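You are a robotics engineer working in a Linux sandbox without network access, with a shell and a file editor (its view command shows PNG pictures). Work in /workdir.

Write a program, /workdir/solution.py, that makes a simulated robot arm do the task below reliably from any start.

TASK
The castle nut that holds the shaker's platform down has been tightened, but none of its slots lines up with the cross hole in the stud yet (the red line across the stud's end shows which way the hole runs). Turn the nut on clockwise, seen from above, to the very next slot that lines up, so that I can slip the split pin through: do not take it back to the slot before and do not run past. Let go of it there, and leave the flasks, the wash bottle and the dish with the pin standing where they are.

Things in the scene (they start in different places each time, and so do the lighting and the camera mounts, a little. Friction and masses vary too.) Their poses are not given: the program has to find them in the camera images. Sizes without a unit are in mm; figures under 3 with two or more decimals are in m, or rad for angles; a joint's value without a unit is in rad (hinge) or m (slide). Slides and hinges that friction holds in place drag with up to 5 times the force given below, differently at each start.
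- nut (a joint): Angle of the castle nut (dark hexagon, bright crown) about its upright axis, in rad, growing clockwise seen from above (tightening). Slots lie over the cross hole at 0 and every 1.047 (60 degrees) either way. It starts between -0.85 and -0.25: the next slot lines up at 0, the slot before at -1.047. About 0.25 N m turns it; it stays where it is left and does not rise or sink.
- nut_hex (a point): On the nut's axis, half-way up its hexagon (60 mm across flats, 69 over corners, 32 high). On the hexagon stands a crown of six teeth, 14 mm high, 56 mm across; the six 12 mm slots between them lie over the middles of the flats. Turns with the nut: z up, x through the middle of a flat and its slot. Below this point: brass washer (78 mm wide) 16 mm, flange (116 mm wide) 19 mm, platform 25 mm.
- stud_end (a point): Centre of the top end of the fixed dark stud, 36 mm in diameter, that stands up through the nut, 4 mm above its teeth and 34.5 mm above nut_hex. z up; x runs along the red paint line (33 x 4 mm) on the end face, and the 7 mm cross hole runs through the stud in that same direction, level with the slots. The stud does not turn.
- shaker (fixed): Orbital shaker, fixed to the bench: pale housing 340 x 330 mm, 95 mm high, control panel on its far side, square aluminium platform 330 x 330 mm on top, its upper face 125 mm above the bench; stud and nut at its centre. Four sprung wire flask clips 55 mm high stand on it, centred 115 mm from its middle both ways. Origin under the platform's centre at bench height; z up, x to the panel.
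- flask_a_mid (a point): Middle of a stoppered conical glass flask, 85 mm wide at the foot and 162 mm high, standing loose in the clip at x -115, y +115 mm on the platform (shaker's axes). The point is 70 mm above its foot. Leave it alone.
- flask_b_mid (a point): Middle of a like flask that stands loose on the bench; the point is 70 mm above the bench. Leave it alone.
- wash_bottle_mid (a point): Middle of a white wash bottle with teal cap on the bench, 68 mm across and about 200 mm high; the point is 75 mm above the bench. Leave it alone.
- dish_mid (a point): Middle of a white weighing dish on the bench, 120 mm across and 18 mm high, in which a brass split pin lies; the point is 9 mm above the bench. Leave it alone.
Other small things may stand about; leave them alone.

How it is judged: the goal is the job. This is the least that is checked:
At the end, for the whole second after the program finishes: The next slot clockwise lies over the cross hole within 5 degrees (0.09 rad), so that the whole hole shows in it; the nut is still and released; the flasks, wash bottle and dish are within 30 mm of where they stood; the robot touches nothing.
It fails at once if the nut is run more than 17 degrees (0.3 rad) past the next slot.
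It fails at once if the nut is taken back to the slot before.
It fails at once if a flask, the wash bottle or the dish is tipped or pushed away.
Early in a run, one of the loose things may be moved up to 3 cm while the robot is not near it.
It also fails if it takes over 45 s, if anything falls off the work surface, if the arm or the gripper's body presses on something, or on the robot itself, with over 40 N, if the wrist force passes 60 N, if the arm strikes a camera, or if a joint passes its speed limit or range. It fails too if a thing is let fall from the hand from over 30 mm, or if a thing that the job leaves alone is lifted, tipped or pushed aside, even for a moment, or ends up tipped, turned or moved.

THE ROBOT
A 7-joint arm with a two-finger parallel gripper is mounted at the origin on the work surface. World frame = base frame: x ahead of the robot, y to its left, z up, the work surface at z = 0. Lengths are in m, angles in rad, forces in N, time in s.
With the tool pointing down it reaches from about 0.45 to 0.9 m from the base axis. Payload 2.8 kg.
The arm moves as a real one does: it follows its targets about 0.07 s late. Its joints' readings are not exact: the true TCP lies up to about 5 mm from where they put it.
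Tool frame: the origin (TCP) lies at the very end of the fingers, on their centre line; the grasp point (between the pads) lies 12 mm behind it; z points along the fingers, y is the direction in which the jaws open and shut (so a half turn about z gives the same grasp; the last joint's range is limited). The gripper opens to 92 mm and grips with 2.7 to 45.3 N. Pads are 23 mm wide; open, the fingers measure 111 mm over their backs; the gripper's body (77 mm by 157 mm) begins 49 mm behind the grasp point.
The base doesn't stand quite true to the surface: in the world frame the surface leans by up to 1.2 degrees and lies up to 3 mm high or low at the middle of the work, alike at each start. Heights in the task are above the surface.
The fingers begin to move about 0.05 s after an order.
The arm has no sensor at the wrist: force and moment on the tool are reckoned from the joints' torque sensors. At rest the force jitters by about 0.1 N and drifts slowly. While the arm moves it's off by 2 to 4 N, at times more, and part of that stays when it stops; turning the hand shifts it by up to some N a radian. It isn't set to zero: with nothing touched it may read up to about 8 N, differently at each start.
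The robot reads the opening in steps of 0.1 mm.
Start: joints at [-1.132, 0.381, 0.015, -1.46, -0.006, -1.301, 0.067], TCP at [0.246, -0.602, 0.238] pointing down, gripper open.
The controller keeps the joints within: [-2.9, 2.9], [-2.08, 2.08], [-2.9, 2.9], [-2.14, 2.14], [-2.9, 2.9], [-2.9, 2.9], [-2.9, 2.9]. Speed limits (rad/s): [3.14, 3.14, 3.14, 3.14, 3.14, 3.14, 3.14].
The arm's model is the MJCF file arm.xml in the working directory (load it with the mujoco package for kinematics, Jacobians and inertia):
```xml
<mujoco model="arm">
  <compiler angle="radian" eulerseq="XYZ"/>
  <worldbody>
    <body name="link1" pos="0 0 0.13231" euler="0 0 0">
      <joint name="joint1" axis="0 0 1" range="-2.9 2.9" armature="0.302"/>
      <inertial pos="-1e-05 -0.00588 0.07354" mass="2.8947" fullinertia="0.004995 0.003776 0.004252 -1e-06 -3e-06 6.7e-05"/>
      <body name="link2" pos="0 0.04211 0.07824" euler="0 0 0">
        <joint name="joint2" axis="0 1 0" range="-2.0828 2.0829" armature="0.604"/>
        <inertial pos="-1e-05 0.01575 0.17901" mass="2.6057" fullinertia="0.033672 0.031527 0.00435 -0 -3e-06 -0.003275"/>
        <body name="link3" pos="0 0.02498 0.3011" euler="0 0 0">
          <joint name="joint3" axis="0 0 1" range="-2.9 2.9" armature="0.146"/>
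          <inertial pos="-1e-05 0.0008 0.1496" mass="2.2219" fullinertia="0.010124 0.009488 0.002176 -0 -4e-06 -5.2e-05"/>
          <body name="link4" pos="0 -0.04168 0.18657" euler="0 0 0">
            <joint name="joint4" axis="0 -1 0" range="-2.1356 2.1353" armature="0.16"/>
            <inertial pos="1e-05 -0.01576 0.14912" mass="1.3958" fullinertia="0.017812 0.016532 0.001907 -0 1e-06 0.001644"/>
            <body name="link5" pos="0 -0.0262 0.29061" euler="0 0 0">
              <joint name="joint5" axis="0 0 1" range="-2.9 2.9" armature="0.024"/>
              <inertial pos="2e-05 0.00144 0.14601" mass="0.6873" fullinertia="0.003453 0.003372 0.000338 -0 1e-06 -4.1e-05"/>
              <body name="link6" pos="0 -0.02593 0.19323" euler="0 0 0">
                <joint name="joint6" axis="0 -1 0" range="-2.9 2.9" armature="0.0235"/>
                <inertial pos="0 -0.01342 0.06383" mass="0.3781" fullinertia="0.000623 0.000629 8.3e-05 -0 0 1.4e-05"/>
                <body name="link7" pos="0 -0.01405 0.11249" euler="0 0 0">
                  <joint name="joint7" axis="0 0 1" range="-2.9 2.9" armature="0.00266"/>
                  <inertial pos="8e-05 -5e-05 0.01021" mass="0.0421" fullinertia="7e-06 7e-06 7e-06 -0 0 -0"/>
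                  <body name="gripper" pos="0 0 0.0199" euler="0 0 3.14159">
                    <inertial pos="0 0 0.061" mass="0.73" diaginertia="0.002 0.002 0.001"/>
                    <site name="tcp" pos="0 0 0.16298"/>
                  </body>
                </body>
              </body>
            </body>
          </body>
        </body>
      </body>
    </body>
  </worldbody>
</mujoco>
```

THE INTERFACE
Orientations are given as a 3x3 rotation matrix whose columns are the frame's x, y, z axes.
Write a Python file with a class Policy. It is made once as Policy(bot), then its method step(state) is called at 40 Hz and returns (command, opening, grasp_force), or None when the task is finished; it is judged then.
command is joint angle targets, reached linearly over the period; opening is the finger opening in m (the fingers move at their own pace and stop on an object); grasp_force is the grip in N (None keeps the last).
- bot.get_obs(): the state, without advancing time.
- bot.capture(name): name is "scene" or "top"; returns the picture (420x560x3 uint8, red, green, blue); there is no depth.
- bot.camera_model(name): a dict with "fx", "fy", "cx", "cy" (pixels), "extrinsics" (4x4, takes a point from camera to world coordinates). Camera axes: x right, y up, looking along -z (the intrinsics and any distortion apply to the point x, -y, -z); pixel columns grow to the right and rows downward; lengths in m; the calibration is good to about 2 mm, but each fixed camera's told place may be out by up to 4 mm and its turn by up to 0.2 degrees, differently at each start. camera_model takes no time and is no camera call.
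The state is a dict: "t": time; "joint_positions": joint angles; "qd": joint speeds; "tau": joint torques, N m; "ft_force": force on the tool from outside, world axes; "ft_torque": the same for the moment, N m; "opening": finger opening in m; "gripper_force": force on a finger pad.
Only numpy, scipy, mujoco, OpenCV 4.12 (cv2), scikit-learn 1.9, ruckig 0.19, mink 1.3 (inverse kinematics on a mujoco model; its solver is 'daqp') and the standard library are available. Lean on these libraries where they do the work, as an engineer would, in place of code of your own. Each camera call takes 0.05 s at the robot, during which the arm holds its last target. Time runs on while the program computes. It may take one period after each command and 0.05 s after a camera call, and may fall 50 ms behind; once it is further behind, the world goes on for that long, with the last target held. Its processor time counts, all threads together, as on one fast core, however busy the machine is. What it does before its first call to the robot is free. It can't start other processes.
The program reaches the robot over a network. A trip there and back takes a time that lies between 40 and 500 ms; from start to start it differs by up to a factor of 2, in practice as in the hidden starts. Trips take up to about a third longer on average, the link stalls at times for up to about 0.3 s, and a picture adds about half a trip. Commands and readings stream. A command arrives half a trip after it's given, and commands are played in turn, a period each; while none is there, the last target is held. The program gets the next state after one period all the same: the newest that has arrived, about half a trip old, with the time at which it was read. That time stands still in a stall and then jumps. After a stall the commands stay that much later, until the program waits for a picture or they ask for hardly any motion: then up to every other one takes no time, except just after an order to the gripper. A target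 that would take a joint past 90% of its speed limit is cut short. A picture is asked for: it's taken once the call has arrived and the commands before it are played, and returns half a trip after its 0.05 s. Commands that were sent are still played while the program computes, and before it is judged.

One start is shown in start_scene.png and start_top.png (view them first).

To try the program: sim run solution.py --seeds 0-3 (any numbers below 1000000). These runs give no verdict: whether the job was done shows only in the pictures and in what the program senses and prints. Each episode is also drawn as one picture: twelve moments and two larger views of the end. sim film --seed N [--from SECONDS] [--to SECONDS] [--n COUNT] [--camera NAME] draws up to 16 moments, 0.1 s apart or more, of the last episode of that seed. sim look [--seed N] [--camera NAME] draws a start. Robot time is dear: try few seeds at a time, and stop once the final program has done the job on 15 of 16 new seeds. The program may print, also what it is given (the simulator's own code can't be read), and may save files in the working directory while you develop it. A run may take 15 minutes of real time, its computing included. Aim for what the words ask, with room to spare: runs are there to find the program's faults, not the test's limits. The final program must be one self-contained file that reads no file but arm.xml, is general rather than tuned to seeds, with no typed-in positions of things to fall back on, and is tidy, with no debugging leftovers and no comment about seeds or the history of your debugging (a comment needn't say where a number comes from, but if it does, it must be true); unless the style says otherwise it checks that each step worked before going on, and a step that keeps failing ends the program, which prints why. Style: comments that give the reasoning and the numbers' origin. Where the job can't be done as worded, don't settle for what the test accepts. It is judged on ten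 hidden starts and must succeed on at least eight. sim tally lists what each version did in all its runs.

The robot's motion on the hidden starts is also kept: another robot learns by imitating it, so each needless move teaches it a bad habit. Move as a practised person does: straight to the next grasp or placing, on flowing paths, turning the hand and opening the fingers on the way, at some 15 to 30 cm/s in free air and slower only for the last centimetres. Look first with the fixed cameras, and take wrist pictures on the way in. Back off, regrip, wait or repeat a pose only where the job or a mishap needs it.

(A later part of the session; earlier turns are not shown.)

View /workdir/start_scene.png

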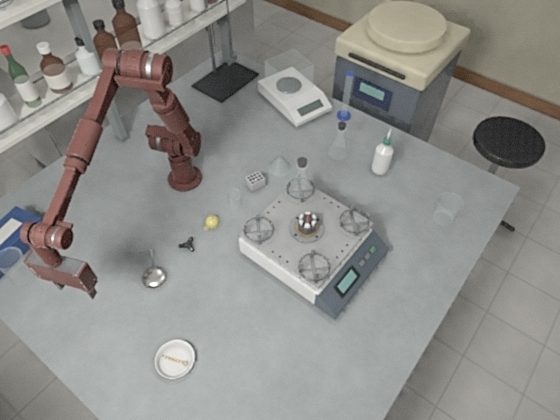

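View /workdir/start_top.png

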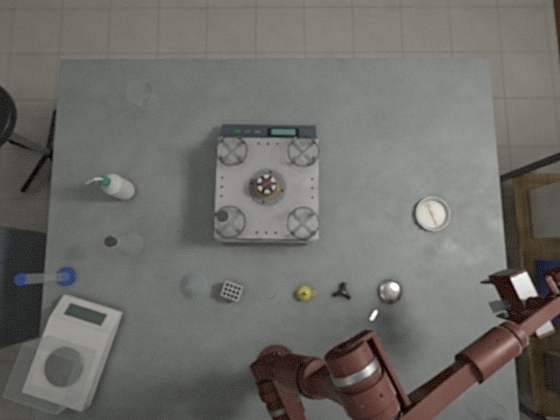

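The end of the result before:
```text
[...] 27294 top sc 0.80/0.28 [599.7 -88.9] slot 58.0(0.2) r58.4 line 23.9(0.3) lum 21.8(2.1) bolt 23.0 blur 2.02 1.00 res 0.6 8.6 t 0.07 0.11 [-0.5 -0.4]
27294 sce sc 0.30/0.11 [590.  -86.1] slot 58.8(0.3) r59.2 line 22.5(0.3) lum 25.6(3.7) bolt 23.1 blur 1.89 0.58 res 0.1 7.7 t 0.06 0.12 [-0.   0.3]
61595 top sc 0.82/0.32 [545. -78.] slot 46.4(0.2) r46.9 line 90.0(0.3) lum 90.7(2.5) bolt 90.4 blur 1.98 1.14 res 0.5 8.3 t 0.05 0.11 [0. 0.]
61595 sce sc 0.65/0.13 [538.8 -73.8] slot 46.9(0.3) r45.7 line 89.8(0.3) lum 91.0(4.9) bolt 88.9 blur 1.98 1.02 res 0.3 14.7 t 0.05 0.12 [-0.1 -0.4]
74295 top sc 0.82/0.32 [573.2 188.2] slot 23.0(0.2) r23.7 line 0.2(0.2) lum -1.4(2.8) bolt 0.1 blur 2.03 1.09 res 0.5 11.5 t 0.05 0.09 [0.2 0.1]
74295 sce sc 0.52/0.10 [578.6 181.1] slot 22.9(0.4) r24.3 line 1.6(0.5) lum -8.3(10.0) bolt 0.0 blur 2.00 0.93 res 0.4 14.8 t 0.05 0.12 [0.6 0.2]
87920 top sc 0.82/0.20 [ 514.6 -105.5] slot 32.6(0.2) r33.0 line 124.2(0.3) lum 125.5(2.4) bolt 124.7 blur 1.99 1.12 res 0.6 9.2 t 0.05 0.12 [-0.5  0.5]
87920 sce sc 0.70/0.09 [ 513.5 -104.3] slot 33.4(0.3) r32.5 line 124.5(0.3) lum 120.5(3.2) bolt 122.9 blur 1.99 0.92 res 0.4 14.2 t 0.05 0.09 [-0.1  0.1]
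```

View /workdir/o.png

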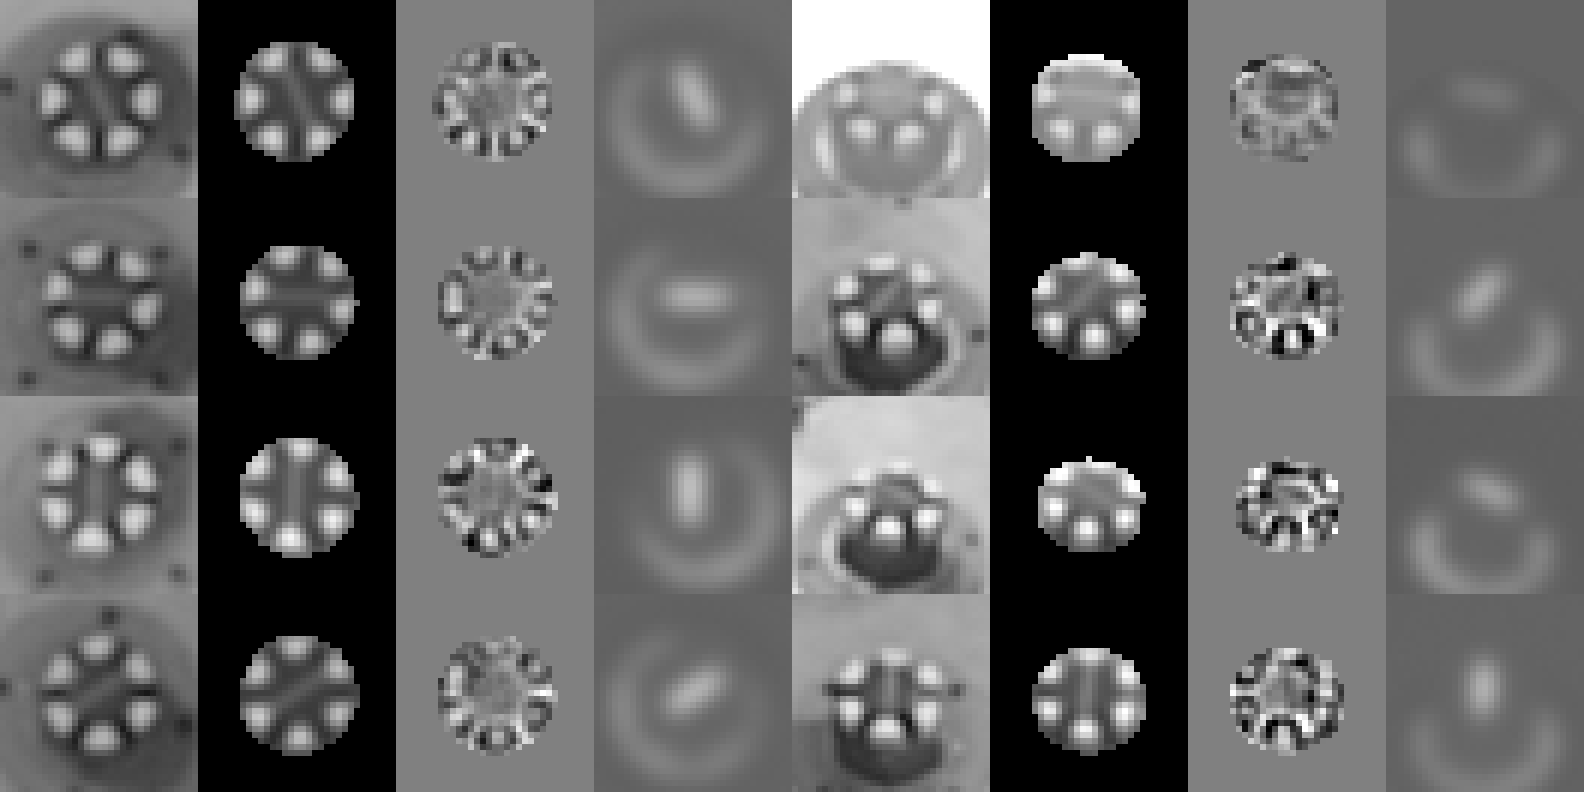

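```bash
cd /workdir; cat > motion.py <<'E'

import mink, mujoco
DT = 0.025
OPEN = 0.092

def ease(s):
    s = np.clip(s, 0, 1)
    return s ** 3 * (10 - 15 * s + 6 * s * s)

def pointing_down(yaw):
    c, s = np.cos(yaw), np.sin(yaw)
    return np.array([[-s, c, 0], [c, s, 0], [0, 0, -1.0]])

class Policy:
    def __init__(self, bot):
        self.bot = bot
        self.model = mujoco.MjModel.from_xml_path("arm.xml")
        self.ik = mink.Configuration(self.model)
        self.fk = mink.Configuration(self.model)
        self.task = mink.FrameTask("tcp", "site", 1.0, 0.5)
        self.script = self.run()
        self.opening, self.grip = OPEN, 8.
        self.phase=''
    def step(self, state):
        self.state = state
        return next(self.script, None)
    def measured(self):
        self.fk.update(self.state["joint_positions"])
        T = self.fk.get_transform_frame_to_world("tcp", "site").as_matrix()
        return T[:3, 3], np.arctan2(T[1, 1], T[0, 1])
    def command(self):
        self.task.set_target(mink.SE3.from_rotation_and_translation(mink.SO3.from_matrix(pointing_down(self.yaw)), self.pos))
        for _ in range(3):
            self.ik.integrate_inplace(mink.solve_ik(self.ik, [self.task], DT, "daqp", damping=1e-5), DT)
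        return self.ik.q, self.opening, self.grip
    def run(self):
        fits=[]
        for n in ('top','scene'):
            v=View(self.bot.camera_model(n),[self.bot.capture(n)])
            c=np.array([.25,-.6]);sc,an=crown_search(v,c,.002,(375,600))
            i=np.unravel_index(sc.argmax(),sc.shape)
            fits.append(NutFit(v,c+.002*np.array(i),an[i]))
        xy=.65*fits[0].xy+.35*fits[1].xy; slot=fits[0].slot; line=fits[0].line
        turn=(slot-line)%PITCH
        self.ik.update(self.state["joint_positions"])
        p0,y0=self.measured()
        nat=y0+np.arctan2(xy[1],xy[0])-np.arctan2(p0[1],p0[0])
        y1=nat+wrap(slot-nat,PITCH)
        print(fits[0].xy,fits[1].xy,turn,y0,y1)
        self.phase='go'
        for t in np.arange(0,4.5,DT):
            self.pos=np.array([*(p0[:2]+(xy-p0[:2])*ease(t/3.5)),p0[2]+(.145-p0[2])*ease((t-3)/1.2)]); self.yaw=y0+(y1-y0)*ease(t/3.5)
            yield self.command()
        f0=self.state['ft_force'].copy()
        self.opening=.05;self.phase='close'
        for t in np.arange(0,1.5,DT): yield self.command()
        def adm():
            f=self.state['ft_force']-f0
            self.pos[:2]+=f[:2]*0.00015*DT
        self.phase='adm'
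        for t in np.arange(0,3,DT):
            adm(); yield self.command()
        self.phase='grip'
        for t in np.arange(0,1,DT):
            self.grip=8+32*t
            adm(); yield self.command()
        self.phase='turn'
        for t in np.arange(0,4,DT):
            self.yaw=y1-turn*ease(t/3)
            adm(); yield self.command()
        self.phase='open';self.opening=OPEN
        for t in np.arange(0,1,DT): yield self.command()
        self.phase='up'
        for t in np.arange(0,1.2,DT):
            self.pos[2]=.145+.145*ease(t/1.2); yield self.command()
        v=View(self.bot.camera_model('scene'),[self.bot.capture('scene')])
        F=NutFit(v,fits[1].xy,line)
        print('end',np.degrees([wrap(F.slot-line,PITCH),wrap(F.slot-F.line,PITCH),wrap(fits[1].slot-slot,PITCH)]))
E
cat > logwrap.py <<'E'

import pickle as _pk
class _Bot:
    def __init__(s,b): s.b=b; s.pics=[]
    def capture(s,n):
        p=s.b.capture(n); s.pics.append((n,p)); return p
    def __getattr__(s,k): return getattr(s.b,k)
_P=Policy
class Policy(_P):
    def __init__(s,bot):
        s._b=_Bot(bot); s._log=[]; _P.__init__(s,s._b)
    def step(s,st):
        r=_P.step(s,st)
        if r is not None:
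            g=s.script; ph=''
            while getattr(g,'gi_yieldfrom',None) is not None: g=g.gi_yieldfrom; ph=g.__name__
            s._log.append(dict(st,pos=s.pos.copy(),yaw=s.yaw,q=np.array(r[0]),op=r[1],grip=r[2],phase=getattr(s,'phase',ph),m=s.measured()))
        else:
            cam={n:s._b.camera_model(n) for n in('top','scene')}
            k=abs(hash(tuple(np.asarray(cam['top']['extrinsics']).ravel().tolist())))%100000
            print('key',k); _pk.dump(dict(cam=cam,pics=s._b.pics,log=s._log),open(f'data/r_{k}.pkl','wb'))
        return r
E
cat > pl.py <<'E'
import pickle,sys,numpy as np
np.set_printoptions(precision=1,suppress=True,linewidth=200,floatmode='fixed',sign=' ')
for k in sys.argv[2:]:
    L=pickle.load(open(f'data/r_{k}.pkl','rb'))['log']
    i0=next(i for i,l in enumerate(L) if l['op']<.07); r=L[i0]
    print(k)
    for i in range(max(0,i0-40),len(L),int(sys.argv[1])):
        l=L[i]; c,s=np.cos(l['yaw']),np.sin(l['yaw']); R=np.array([[-s,c,0],[c,s,0],[0,0,1]])
        print('%.2f %-6s'%(l['t'],l['phase'][:6]),'cmd',(l['pos']-r['pos'])*1e3,'err',R@(l['m'][0]-l['pos'])*1e3,'yaw %.1f e %.2f'%(np.degrees(l['yaw']-r['yaw']),np.degrees((l['m'][1]-l['yaw']+np.pi)%(2*np.pi)-np.pi)),'F',R@(l['ft_force']-r['ft_force']),'Tz %.2f op %.1f g %.1f'%(l['ft_torque'][2]-r['ft_torque'][2],l['opening']*1e3,l['gripper_force']))
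E
cat vision.py motion.py logwrap.py > dev.py; sim run dev.py --seeds 0-1; python pl.py 8 27294 74295
```

```text
seed 0: ran (18.65 s, 0.23 s of it while the program computed)
  peaks (forces smoothed over 0.04 s; joint_speed as a share of its limit): {'wrist_N': 7.25, 'joint_speed': 0.25}
  printed:
    [ 0.59971797 -0.08892083] [ 0.58994548 -0.08611072] 0.6024293246094813 -2.7554277208135964 -2.128748023751797
    end [-0.87322355  1.19690717  0.69316765]
    key 27294
seed 1: ran (18.62 s, 0.28 s of it while the program computed)
  peaks (forces smoothed over 0.04 s; joint_speed as a share of its limit): {'wrist_N': 9.96, 'joint_speed': 0.2}
  printed:
    [0.57320323 0.18823012] [0.57866099 0.18112038] 0.39232426383944724 -2.7554195084350765 -1.6926521016122202
    end [-0.03931877 -1.04959385 -0.19941444]
    key 74295
seed 0 drawn, picture: /workdir/pics/film_6_0.png
seed 1 drawn, picture: /workdir/pics/film_6_1.png
2 run
27294
4.22 go     cmd [  0.0   0.0  59.7] err [  0.5   2.5  27.7] yaw 0.0 e -0.18 F [ 1.0 -2.6 -1.1] Tz -0.01 op 91.6 g 0.0
4.42 go     cmd [  0.0   0.0  31.7] err [ 1.1 -0.4 38.0] yaw 0.0 e -0.02 F [-0.5 -2.4 -1.4] Tz 0.05 op 91.6 g 0.0
4.62 go     cmd [ 0.0  0.0  9.5] err [  0.8   1.0  30.8] yaw 0.0 e -0.12 F [ 0.1 -0.6 -0.8] Tz 0.01 op 91.6 g 0.0
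4.83 go     cmd [ 0.0  0.0  0.5] err [  0.1   0.4  14.4] yaw 0.0 e -0.04 F [ 0.6 -1.6 -1.5] Tz -0.01 op 91.6 g 0.0
5.03 go     cmd [ 0.0  0.0  0.0] err [-0.1  0.0  1.7] yaw 0.0 e 0.00 F [-0.5 -0.7 -1.0] Tz 0.03 op 91.6 g 0.0
5.22 close  cmd [ 0.0  0.0  0.0] err [ 0.0 -0.2  0.1] yaw 0.0 e 0.01 F [ 0.0  0.0  0.0] Tz 0.00 op 91.6 g 0.0
5.42 close  cmd [ 0.0  0.0  0.0] err [ 0.0 -0.2  0.1] yaw 0.0 e 0.01 F [ 0.2 -0.1 -0.3] Tz -0.00 op 91.6 g 0.0
5.62 close  cmd [ 0.0  0.0  0.0] err [ 0.2 -1.7 -0.0] yaw 0.0 e 0.39 F [-0.6  1.4 -0.5] Tz 0.06 op 60.0 g 8.1
5.83 close  cmd [ 0.0  0.0  0.0] err [ 0.2 -1.7 -0.1] yaw 0.0 e 0.43 F [ 4.6 -2.9 -3.3] Tz 0.00 op 60.0 g 8.0
6.02 close  cmd [ 0.0  0.0  0.0] err [ 0.2 -1.7 -0.1] yaw 0.0 e 0.42 F [ 5.3 -4.0 -3.1] Tz -0.00 op 60.0 g 8.0
6.22 close  cmd [ 0.0  0.0  0.0] err [ 0.2 -1.7 -0.1] yaw 0.0 e 0.42 F [ 5.5 -4.1 -3.3] Tz -0.01 op 60.0 g 8.0
6.42 close  cmd [ 0.0  0.0  0.0] err [ 0.2 -1.7 -0.1] yaw 0.0 e 0.43 F [ 5.4 -4.2 -3.4] Tz -0.01 op 60.0 g 8.0
6.63 close  cmd [ 0.0  0.0  0.0] err [ 0.2 -1.7 -0.1] yaw 0.0 e 0.42 F [ 5.4 -4.2 -3.3] Tz 0.00 op 60.0 g 8.0
6.81 adm    cmd [ 0.1  0.0  0.0] err [ 0.1 -1.6 -0.1] yaw 0.0 e 0.42 F [ 5.4 -4.2 -3.3] Tz 0.01 op 60.0 g 8.0
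7.03 adm    cmd [ 0.3  0.0  0.0] err [-0.1 -1.5 -0.1] yaw 0.0 e 0.43 F [ 5.3 -4.3 -3.4] Tz 0.01 op 60.0 g 8.0
7.22 adm    cmd [ 0.5  0.1  0.0] err [-0.3 -1.4 -0.1] yaw 0.0 e 0.42 F [ 5.2 -4.5 -2.5] Tz 0.01 op 60.0 g 8.0
7.42 adm    cmd [ 0.7  0.1  0.0] err [-0.4 -1.2 -0.1] yaw 0.0 e 0.43 F [ 5.2 -4.4 -1.9] Tz -0.00 op 60.0 g 8.0
7.62 adm    cmd [ 0.9  0.1  0.0] err [-0.6 -1.1 -0.1] yaw 0.0 e 0.41 F [ 5.3 -4.7 -2.0] Tz 0.07 op 60.0 g 8.0
7.82 adm    cmd [ 1.1  0.2  0.0] err [-0.7 -0.9 -0.1] yaw 0.0 e 0.39 F [ 4.9 -4.5 -2.2] Tz 0.29 op 60.0 g 8.0
8.03 adm    cmd [ 1.3  0.2  0.0] err [-0.9 -0.8 -0.1] yaw 0.0 e 0.36 F [ 4.0 -3.9 -1.6] Tz 0.50 op 60.0 g 8.0
8.21 adm    cmd [ 1.5  0.3  0.0] err [-1.0 -0.7 -0.1] yaw 0.0 e 0.26 F [ 3.0 -3.5 -0.5] Tz 0.54 op 60.1 g 8.1
8.42 adm    cmd [ 1.6  0.3  0.0] err [-1.0 -0.6 -0.1] yaw 0.0 e 0.15 F [ 0.5 -3.5  0.8] Tz 0.55 op 60.1 g 8.1
8.62 adm    cmd [ 1.6  0.4  0.0] err [-1.0 -0.5 -0.1] yaw 0.0 e 0.09 F [-0.9 -3.8  1.5] Tz 0.53 op 60.1 g 8.1
8.80 adm    cmd [ 1.6  0.6  0.0] err [-1.0 -0.3 -0.1] yaw 0.0 e 0.05 F [-1.8 -4.7  1.6] Tz 0.53 op 60.1 g 8.1
9.03 adm    cmd [ 1.7  0.7  0.0] err [-0.9 -0.2 -0.1] yaw 0.0 e 0.02 F [-2.5 -4.8  1.7] Tz 0.53 op 60.1 g 8.1
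9.22 adm    cmd [ 1.7  0.9  0.0] err [-0.8 -0.0 -0.1] yaw 0.0 e -0.01 F [-2.8 -4.7  1.8] Tz 0.54 op 60.1 g 8.1
9.43 adm    cmd [ 1.7  1.0  0.0] err [-0.7  0.1 -0.1] yaw 0.0 e -0.00 F [-3.0 -4.8  1.7] Tz 0.52 op 60.1 g 8.1
9.63 adm    cmd [ 1.7  1.2  0.0] err [-0.6  0.3 -0.1] yaw 0.0 e -0.01 F [-3.1 -4.7  1.6] Tz 0.51 op 60.1 g 8.1
9.82 grip   cmd [ 1.7  1.4  0.0] err [-0.5  0.4 -0.1] yaw 0.0 e -0.01 F [-3.1 -4.1  1.8] Tz 0.51 op 60.1 g 8.1
10.03 grip   cmd [ 1.6  1.5  0.0] err [-0.4  0.5 -0.1] yaw 0.0 e -0.03 F [-3.5 -3.7  2.1] Tz 0.51 op 60.0 g 12.0
10.22 grip   cmd [ 1.6  1.7  0.0] err [-0.3  0.6 -0.1] yaw 0.0 e -0.03 F [-3.4 -3.6  2.3] Tz 0.51 op 60.0 g 18.4
10.42 grip   cmd [ 1.6  1.8  0.0] err [-0.2  0.7 -0.1] yaw 0.0 e -0.05 F [-3.4 -3.4  2.6] Tz 0.50 op 60.0 g 24.0
10.62 grip   cmd [ 1.6  2.0  0.0] err [-0.1  0.8 -0.1] yaw 0.0 e -0.06 F [-3.7 -3.3  2.8] Tz 0.52 op 60.0 g 30.4
10.81 turn   cmd [ 1.5  2.1  0.0] err [-0.0  0.9 -0.1] yaw -0.0 e -0.05 F [-3.8 -3.0  3.0] Tz 0.51 op 59.8 g 36.8
11.03 turn   cmd [ 1.5  2.2  0.0] err [ 0.1  1.0 -0.1] yaw -0.3 e 0.22 F [-4.1 -2.8  2.9] Tz 0.53 op 59.8 g 39.2
11.22 turn   cmd [ 1.4  2.4  0.0] err [ 0.3  1.1 -0.1] yaw -1.2 e 1.00 F [-4.7 -2.1  2.1] Tz 0.54 op 59.8 g 39.2
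11.43 turn   cmd [ 1.3  2.5  0.0] err [ 0.5  1.2 -0.1] yaw -3.0 e 2.06 F [-5.1 -2.1  2.2] Tz 0.57 op 59.8 g 39.2
11.61 turn   cmd [ 1.2  2.7  0.0] err [ 0.7  1.2 -0.2] yaw -5.6 e 3.40 F [-5.7 -2.9  4.5] Tz 0.60 op 59.8 g 39.2
11.82 turn   cmd [ 1.2  2.8  0.0] err [ 0.9  1.3 -0.2] yaw -9.0 e 4.23 F [-3.6 -3.1  3.2] Tz 0.54 op 59.8 g 39.2
12.03 turn   cmd [ 1.2  2.9  0.0] err [ 1.0  1.3 -0.2] yaw -13.0 e 4.98 F [-1.6 -0.7  1.7] Tz 0.47 op 59.8 g 39.2
12.22 turn   cmd [ 1.2  3.0  0.0] err [ 1.2  1.3 -0.1] yaw -17.3 e 5.42 F [-2.5 -3.0  0.9] Tz 0.56 op 59.8 g 39.2
12.43 turn   cmd [ 1.2  3.1  0.0] err [ 1.4  1.4 -0.1] yaw -21.5 e 5.49 F [-1.4 -2.9 -0.8] Tz 0.53 op 59.8 g 39.2
12.61 turn   cmd [ 1.3  3.2  0.0] err [ 1.6  1.4 -0.1] yaw -25.5 e 5.51 F [-1.4 -4.4  0.0] Tz 0.53 op 59.8 g 39.2
12.82 turn   cmd [ 1.3  3.4  0.0] err [ 1.7  1.5 -0.1] yaw -28.9 e 4.46 F [-0.9 -4.8  0.4] Tz 0.50 op 59.8 g 39.2
13.02 turn   cmd [ 1.4  3.4  0.0] err [ 1.8  1.5 -0.1] yaw -31.5 e 3.62 F [ 0.4 -3.6 -0.4] Tz 0.46 op 59.8 g 39.2
13.21 turn   cmd [ 1.5  3.5  0.0] err [ 1.9  1.6 -0.1] yaw -33.3 e 2.52 F [-0.4 -2.3 -0.2] Tz 0.48 op 59.8 g 39.2
13.42 turn   cmd [ 1.5  3.5  0.0] err [ 1.9  1.6 -0.1] yaw -34.2 e 1.25 F [-2.7 -0.0  0.2] Tz 0.56 op 59.8 g 39.2
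13.62 turn   cmd [ 1.5  3.6  0.0] err [ 2.0  1.6 -0.1] yaw -34.5 e 0.27 F [-0.6 -1.1 -0.4] Tz 0.48 op 59.8 g 39.2
13.82 turn   cmd [ 1.5  3.6  0.0] err [ 2.0  1.6 -0.1] yaw -34.5 e -0.15 F [ 0.5 -1.2 -1.0] Tz 0.49 op 59.8 g 39.2
14.03 turn   cmd [ 1.5  3.6  0.0] err [ 2.0  1.7 -0.1] yaw -34.5 e -0.21 F [-0.3 -0.7 -0.4] Tz 0.52 op 59.8 g 39.2
14.22 turn   cmd [ 1.5  3.6  0.0] err [ 2.0  1.7 -0.1] yaw -34.5 e -0.21 F [-0.4 -0.5 -0.2] Tz 0.52 op 59.8 g 39.2
14.43 turn   cmd [ 1.6  3.6  0.0] err [ 2.0  1.7 -0.1] yaw -34.5 e -0.21 F [-0.3 -0.4 -0.2] Tz 0.52 op 59.8 g 39.2
14.62 turn   cmd [ 1.6  3.6  0.0] err [ 2.0  1.7 -0.1] yaw -34.5 e -0.21 F [-0.2 -0.3 -0.2] Tz 0.52 op 59.8 g 39.2
14.82 open   cmd [ 1.6  3.6  0.0] err [ 2.0  1.7 -0.1] yaw -34.5 e -0.21 F [-0.3 -0.4 -0.2] Tz 0.52 op 59.8 g 39.2
15.02 open   cmd [ 1.6  3.6  0.0] err [ 2.1  0.3 -0.1] yaw -34.5 e -0.61 F [ 0.4 -6.2 -1.2] Tz -0.03 op 72.1 g 0.0
15.22 open   cmd [ 1.6  3.6  0.0] err [ 1.6 -1.0 -0.0] yaw -34.5 e -0.29 F [ 1.2 -4.6  0.1] Tz -0.09 op 91.3 g 0.0
15.43 open   cmd [ 1.6  3.6  0.0] err [ 1.3 -1.3 -0.0] yaw -34.5 e -0.15 F [ 1.8 -5.1 -0.9] Tz -0.11 op 91.6 g 0.0
15.62 open   cmd [ 1.6  3.6  0.0] err [ 0.9 -1.6 -0.0] yaw -34.5 e -0.05 F [ 2.2 -5.4 -1.0] Tz -0.12 op 91.6 g 0.0
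15.82 up     cmd [ 1.6  3.6  0.7] err [ 0.7 -1.7 -0.8] yaw -34.5 e -0.02 F [ 1.5 -5.8 -1.8] Tz -0.08 op 91.6 g 0.0
16.03 up     cmd [  1.6   3.6  15.0] err [  0.6  -1.8 -15.0] yaw -34.5 e 0.00 F [ 1.2 -6.3 -1.7] Tz -0.06 op 91.6 g 0.0
16.22 up     cmd [  1.6   3.6  50.3] err [ -0.8  -0.8 -44.1] yaw -34.5 e 0.08 F [-0.4 -5.7 -0.7] Tz -0.00 op 91.6 g 0.0
16.40 up     cmd [  1.6   3.6  94.7] err [ -0.8  -0.9 -61.1] yaw -34.5 e 0.10 F [ 1.0 -5.5 -2.8] Tz -0.07 op 91.6 g 0.0
16.62 up     cmd [   1.6    3.6  130.0] err [ -0.5  -1.5 -55.1] yaw -34.5 e 0.09 F [-0.6 -5.3 -3.2] Tz -0.01 op 91.6 g 0.0
16.80 up     cmd [   1.6    3.6  144.3] err [ -0.9   0.2 -35.5] yaw -34.5 e 0.07 F [ 0.8 -6.4 -1.8] Tz -0.05 op 91.6 g 0.0
74295
4.19 go     cmd [  0.0   0.0  59.7] err [-1.0  3.2 26.4] yaw 0.0 e -0.24 F [ 0.1  2.2 -2.2] Tz -0.17 op 91.6 g 0.0
4.38 go     cmd [  0.0   0.0  31.7] err [ 1.3 -0.3 38.3] yaw 0.0 e -0.06 F [-1.3 -0.4 -2.5] Tz -0.01 op 91.6 g 0.0
4.58 go     cmd [ 0.0  0.0  9.5] err [  0.8   1.0  32.2] yaw 0.0 e -0.12 F [-1.2  1.4 -0.9] Tz -0.14 op 91.6 g 0.0
4.78 go     cmd [ 0.0  0.0  0.5] err [  0.2   0.4  15.3] yaw 0.0 e -0.04 F [ 0.1  0.8 -2.0] Tz -0.05 op 91.6 g 0.0
4.98 go     cmd [ 0.0  0.0  0.0] err [-0.1 -0.0  2.0] yaw 0.0 e 0.00 F [-0.2  2.7 -1.6] Tz -0.21 op 91.6 g 0.0
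5.17 close  cmd [ 0.0  0.0  0.0] err [ 0.0 -0.2  0.1] yaw 0.0 e 0.01 F [ 0.0  0.0  0.0] Tz 0.00 op 91.6 g 0.0
5.38 close  cmd [ 0.0  0.0  0.0] err [ 0.0 -0.2  0.1] yaw 0.0 e 0.02 F [ 0.0 -0.3  0.1] Tz 0.03 op 91.6 g 0.0
5.58 close  cmd [ 0.0  0.0  0.0] err [ 0.0 -0.4  0.1] yaw 0.0 e 0.09 F [-0.3  1.3 -0.8] Tz -0.08 op 60.3 g 7.9
5.77 close  cmd [ 0.0  0.0  0.0] err [ 0.0 -0.4  0.1] yaw 0.0 e 0.10 F [-1.6  0.3  0.7] Tz -0.09 op 60.1 g 8.0
5.97 close  cmd [ 0.0  0.0  0.0] err [ 0.0 -0.4  0.1] yaw 0.0 e 0.10 F [-1.7  0.3  0.7] Tz -0.09 op 60.1 g 8.0
6.19 close  cmd [ 0.0  0.0  0.0] err [ 0.0 -0.4  0.1] yaw 0.0 e 0.10 F [-1.7  0.3  0.6] Tz -0.10 op 60.1 g 8.0
6.39 close  cmd [ 0.0  0.0  0.0] err [ 0.0 -0.4  0.1] yaw 0.0 e 0.10 F [-1.8  0.3  0.6] Tz -0.10 op 60.1 g 8.0
6.59 close  cmd [ 0.0  0.0  0.0] err [ 0.0 -0.4  0.1] yaw 0.0 e 0.10 F [-1.2 -0.0  0.2] Tz -0.09 op 60.1 g 8.0
6.79 adm    cmd [-0.0  0.0  0.0] err [ 0.1 -0.4  0.1] yaw 0.0 e 0.10 F [-1.1 -0.1  0.6] Tz -0.08 op 60.1 g 8.0
6.99 adm    cmd [-0.1  0.0  0.0] err [ 0.1 -0.4  0.1] yaw 0.0 e 0.10 F [-1.1 -0.2  0.6] Tz -0.06 op 60.1 g 8.0
7.19 adm    cmd [-0.1  0.0  0.0] err [ 0.1 -0.4  0.1] yaw 0.0 e 0.10 F [-1.2 -0.1  0.6] Tz -0.07 op 60.1 g 8.0
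7.39 adm    cmd [-0.1  0.0  0.0] err [ 0.2 -0.4  0.1] yaw 0.0 e 0.10 F [-1.2 -0.0  0.9] Tz -0.09 op 60.1 g 8.0
7.59 adm    cmd [-0.2  0.0  0.0] err [ 0.2 -0.4  0.1] yaw 0.0 e 0.10 F [-1.1 -0.2  1.1] Tz -0.09 op 60.1 g 8.0
7.78 adm    cmd [-0.2  0.0  0.0] err [ 0.2 -0.3  0.1] yaw 0.0 e 0.10 F [-0.7 -0.3  1.6] Tz -0.08 op 60.1 g 8.0
7.99 adm    cmd [-0.2  0.1  0.0] err [ 0.2 -0.3  0.1] yaw 0.0 e 0.10 F [-0.2 -0.3  2.1] Tz -0.09 op 60.1 g 8.0
8.19 adm    cmd [-0.2  0.1  0.0] err [ 0.2 -0.3  0.1] yaw 0.0 e 0.10 F [-0.1 -0.5  2.4] Tz -0.09 op 60.1 g 8.0
8.38 adm    cmd [-0.2  0.1  0.0] err [ 0.2 -0.3  0.1] yaw 0.0 e 0.09 F [ 0.1 -0.4  2.8] Tz -0.06 op 60.1 g 8.0
8.59 adm    cmd [-0.2  0.1  0.0] err [ 0.2 -0.3  0.1] yaw 0.0 e 0.08 F [ 0.4 -0.5  2.6] Tz -0.02 op 60.3 g 8.0
8.78 adm    cmd [-0.2  0.1  0.0] err [ 0.2 -0.3  0.1] yaw 0.0 e 0.08 F [ 0.8 -0.8  2.6] Tz 0.04 op 60.3 g 8.0
8.98 adm    cmd [-0.1  0.1  0.0] err [ 0.2 -0.2  0.1] yaw 0.0 e 0.07 F [ 0.9 -0.9  2.6] Tz 0.07 op 60.3 g 8.0
9.18 adm    cmd [-0.1  0.2  0.0] err [ 0.1 -0.2  0.1] yaw 0.0 e 0.06 F [ 1.4 -1.0  2.6] Tz 0.09 op 60.3 g 8.0
9.38 adm    cmd [-0.1  0.2  0.0] err [ 0.1 -0.2  0.1] yaw 0.0 e 0.05 F [ 1.5 -1.4  2.4] Tz 0.14 op 60.3 g 8.0
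9.57 adm    cmd [ 0.0  0.2  0.0] err [ 0.0 -0.1  0.1] yaw 0.0 e 0.05 F [ 1.9 -1.8  2.2] Tz 0.19 op 60.3 g 8.0
9.77 grip   cmd [ 0.1  0.3  0.0] err [-0.0 -0.0  0.1] yaw 0.0 e 0.04 F [ 2.2 -2.1  2.2] Tz 0.22 op 60.3 g 8.0
9.99 grip   cmd [ 0.1  0.3  0.0] err [-0.1  0.0  0.1] yaw 0.0 e 0.05 F [ 2.0 -2.1  1.5] Tz 0.24 op 60.1 g 12.0
10.18 grip   cmd [ 0.2  0.4  0.0] err [-0.2  0.1  0.1] yaw 0.0 e 0.06 F [ 2.4 -2.1  1.8] Tz 0.29 op 60.1 g 18.5
10.38 grip   cmd [ 0.3  0.5  0.0] err [-0.2  0.2  0.1] yaw 0.0 e 0.07 F [ 2.5 -2.0  1.6] Tz 0.31 op 60.1 g 24.8
10.59 grip   cmd [ 0.4  0.5  0.0] err [-0.3  0.2  0.1] yaw 0.0 e 0.08 F [ 2.6 -2.3  1.5] Tz 0.36 op 60.0 g 31.2
10.78 turn   cmd [ 0.5  0.6  0.0] err [-0.4  0.3  0.1] yaw -0.0 e 0.09 F [ 2.9 -2.3  1.5] Tz 0.38 op 60.0 g 37.6
10.99 turn   cmd [ 0.6  0.6  0.0] err [-0.5  0.4  0.1] yaw -0.2 e 0.28 F [ 3.2 -2.4  1.3] Tz 0.39 op 60.0 g 39.2
11.18 turn   cmd [ 0.7  0.7  0.0] err [-0.6  0.5  0.1] yaw -0.8 e 0.85 F [ 3.1 -2.6  1.4] Tz 0.45 op 60.0 g 39.2
11.38 turn   cmd [ 0.8  0.7  0.0] err [-0.7  0.5  0.1] yaw -1.9 e 1.55 F [ 4.4 -2.5  0.6] Tz 0.47 op 60.0 g 39.2
11.58 turn   cmd [ 0.9  0.8  0.0] err [-0.8  0.6  0.0] yaw -3.7 e 2.33 F [ 5.4 -2.5  0.4] Tz 0.50 op 60.0 g 39.2
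11.78 turn   cmd [ 1.1  0.8  0.0] err [-0.9  0.6  0.1] yaw -5.9 e 2.97 F [ 3.5 -1.3 -1.0] Tz 0.38 op 60.0 g 39.2
11.99 turn   cmd [ 1.2  0.8  0.0] err [-1.0  0.7  0.0] yaw -8.5 e 3.18 F [ 2.5 -0.3  1.0] Tz 0.40 op 60.0 g 39.2
12.19 turn   cmd [ 1.2  0.7  0.0] err [-1.0  0.6  0.0] yaw -11.2 e 3.38 F [-0.1  0.7  3.3] Tz 0.46 op 60.0 g 39.2
12.39 turn   cmd [ 1.2  0.7  0.0] err [-0.9  0.6  0.0] yaw -14.0 e 3.41 F [-0.7  3.0  4.4] Tz 0.32 op 60.0 g 39.2
12.59 turn   cmd [ 1.1  0.6  0.0] err [-0.8  0.5  0.0] yaw -16.6 e 3.21 F [-1.3  1.0  6.1] Tz 0.46 op 60.0 g 39.2
12.79 turn   cmd [ 1.0  0.6  0.0] err [-0.8  0.5 -0.0] yaw -18.8 e 2.79 F [-1.8  3.3  5.0] Tz 0.28 op 60.0 g 39.2
12.99 turn   cmd [ 1.0  0.5  0.0] err [-0.8  0.4 -0.0] yaw -20.5 e 2.21 F [ 1.0  4.2  6.1] Tz 0.32 op 60.0 g 39.2
13.19 turn   cmd [ 0.9  0.4  0.0] err [-0.8  0.3 -0.0] yaw -21.7 e 1.53 F [-1.4  5.1  7.1] Tz 0.22 op 60.0 g 39.2
13.39 turn   cmd [ 0.9  0.3  0.0] err [-0.7  0.1 -0.0] yaw -22.3 e 0.87 F [-0.0  3.7  8.5] Tz 0.38 op 60.0 g 39.2
13.58 turn   cmd [ 0.8  0.3  0.0] err [-0.7  0.0 -0.0] yaw -22.5 e 0.36 F [-0.0  3.4  8.5] Tz 0.41 op 60.0 g 39.2
13.78 turn   cmd [ 0.8  0.2  0.0] err [-0.7 -0.1 -0.0] yaw -22.5 e 0.09 F [-0.2  3.0  7.6] Tz 0.44 op 60.0 g 39.2
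13.99 turn   cmd [ 0.7  0.1  0.0] err [-0.7 -0.1 -0.0] yaw -22.5 e 0.06 F [-0.2  2.8  7.7] Tz 0.46 op 60.0 g 39.2
14.18 turn   cmd [ 0.7  0.0  0.0] err [-0.7 -0.2 -0.0] yaw -22.5 e 0.06 F [-0.2  2.8  7.8] Tz 0.46 op 60.0 g 39.2
14.38 turn   cmd [ 0.6 -0.0  0.0] err [-0.7 -0.3 -0.0] yaw -22.5 e 0.05 F [-0.4  2.8  7.2] Tz 0.44 op 60.0 g 39.2
14.58 turn   cmd [ 0.6 -0.1  0.0] err [-0.7 -0.4 -0.0] yaw -22.5 e 0.04 F [-0.5  2.6  6.9] Tz 0.45 op 60.0 g 39.2
14.79 open   cmd [ 0.5 -0.1  0.0] err [-0.7 -0.4 -0.0] yaw -22.5 e 0.04 F [-0.3  2.6  6.7] Tz 0.45 op 60.0 g 39.2
14.99 open   cmd [ 0.5 -0.1  0.0] err [-0.1  3.3 -1.2] yaw -22.5 e -0.60 F [ 3.2  3.9 -1.3] Tz -0.20 op 73.9 g 0.0
15.18 open   cmd [ 0.5 -0.1  0.0] err [ 1.7  2.0 -1.4] yaw -22.5 e -0.49 F [ 2.1  3.1 -1.5] Tz -0.22 op 91.2 g 0.0
15.39 open   cmd [ 0.5 -0.1  0.0] err [ 1.9  2.5 -1.4] yaw -22.5 e -0.42 F [ 1.5  3.0 -3.0] Tz -0.18 op 91.6 g 0.0
15.53 open   cmd [ 0.5 -0.1  0.0] err [ 2.1  2.4 -1.0] yaw -22.5 e -0.37 F [ 1.8  3.1 -2.9] Tz -0.19 op 91.6 g 0.0
15.79 up     cmd [ 0.5 -0.1  0.7] err [ 2.3  2.4 -1.2] yaw -22.5 e -0.34 F [ 0.6  3.6 -3.2] Tz -0.26 op 91.6 g 0.0
15.98 up     cmd [ 0.5 -0.1 15.0] err [  2.3   2.4 -15.3] yaw -22.5 e -0.32 F [-0.2  4.1 -3.4] Tz -0.32 op 91.6 g 0.0
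16.19 up     cmd [ 0.5 -0.1 50.3] err [  0.0   4.3 -42.0] yaw -22.5 e -0.16 F [ 0.3  3.5 -2.5] Tz -0.25 op 91.6 g 0.0
16.39 up     cmd [ 0.5 -0.1 94.7] err [  0.4   0.3 -54.1] yaw -22.5 e -0.01 F [ 0.8  2.3 -2.9] Tz -0.17 op 91.6 g 0.0
16.58 up     cmd [  0.5  -0.1 130.0] err [  0.4  -0.0 -47.0] yaw -22.5 e 0.00 F [ 2.1  2.6 -1.2] Tz -0.14 op 91.6 g 0.0
16.78 up     cmd [  0.5  -0.1 144.3] err [  0.5  -0.3 -21.6] yaw -22.5 e 0.01 F [ 2.6  5.0 -1.5] Tz -0.33 op 91.6 g 0.0
```

View /workdir/pics/film_6_0.png

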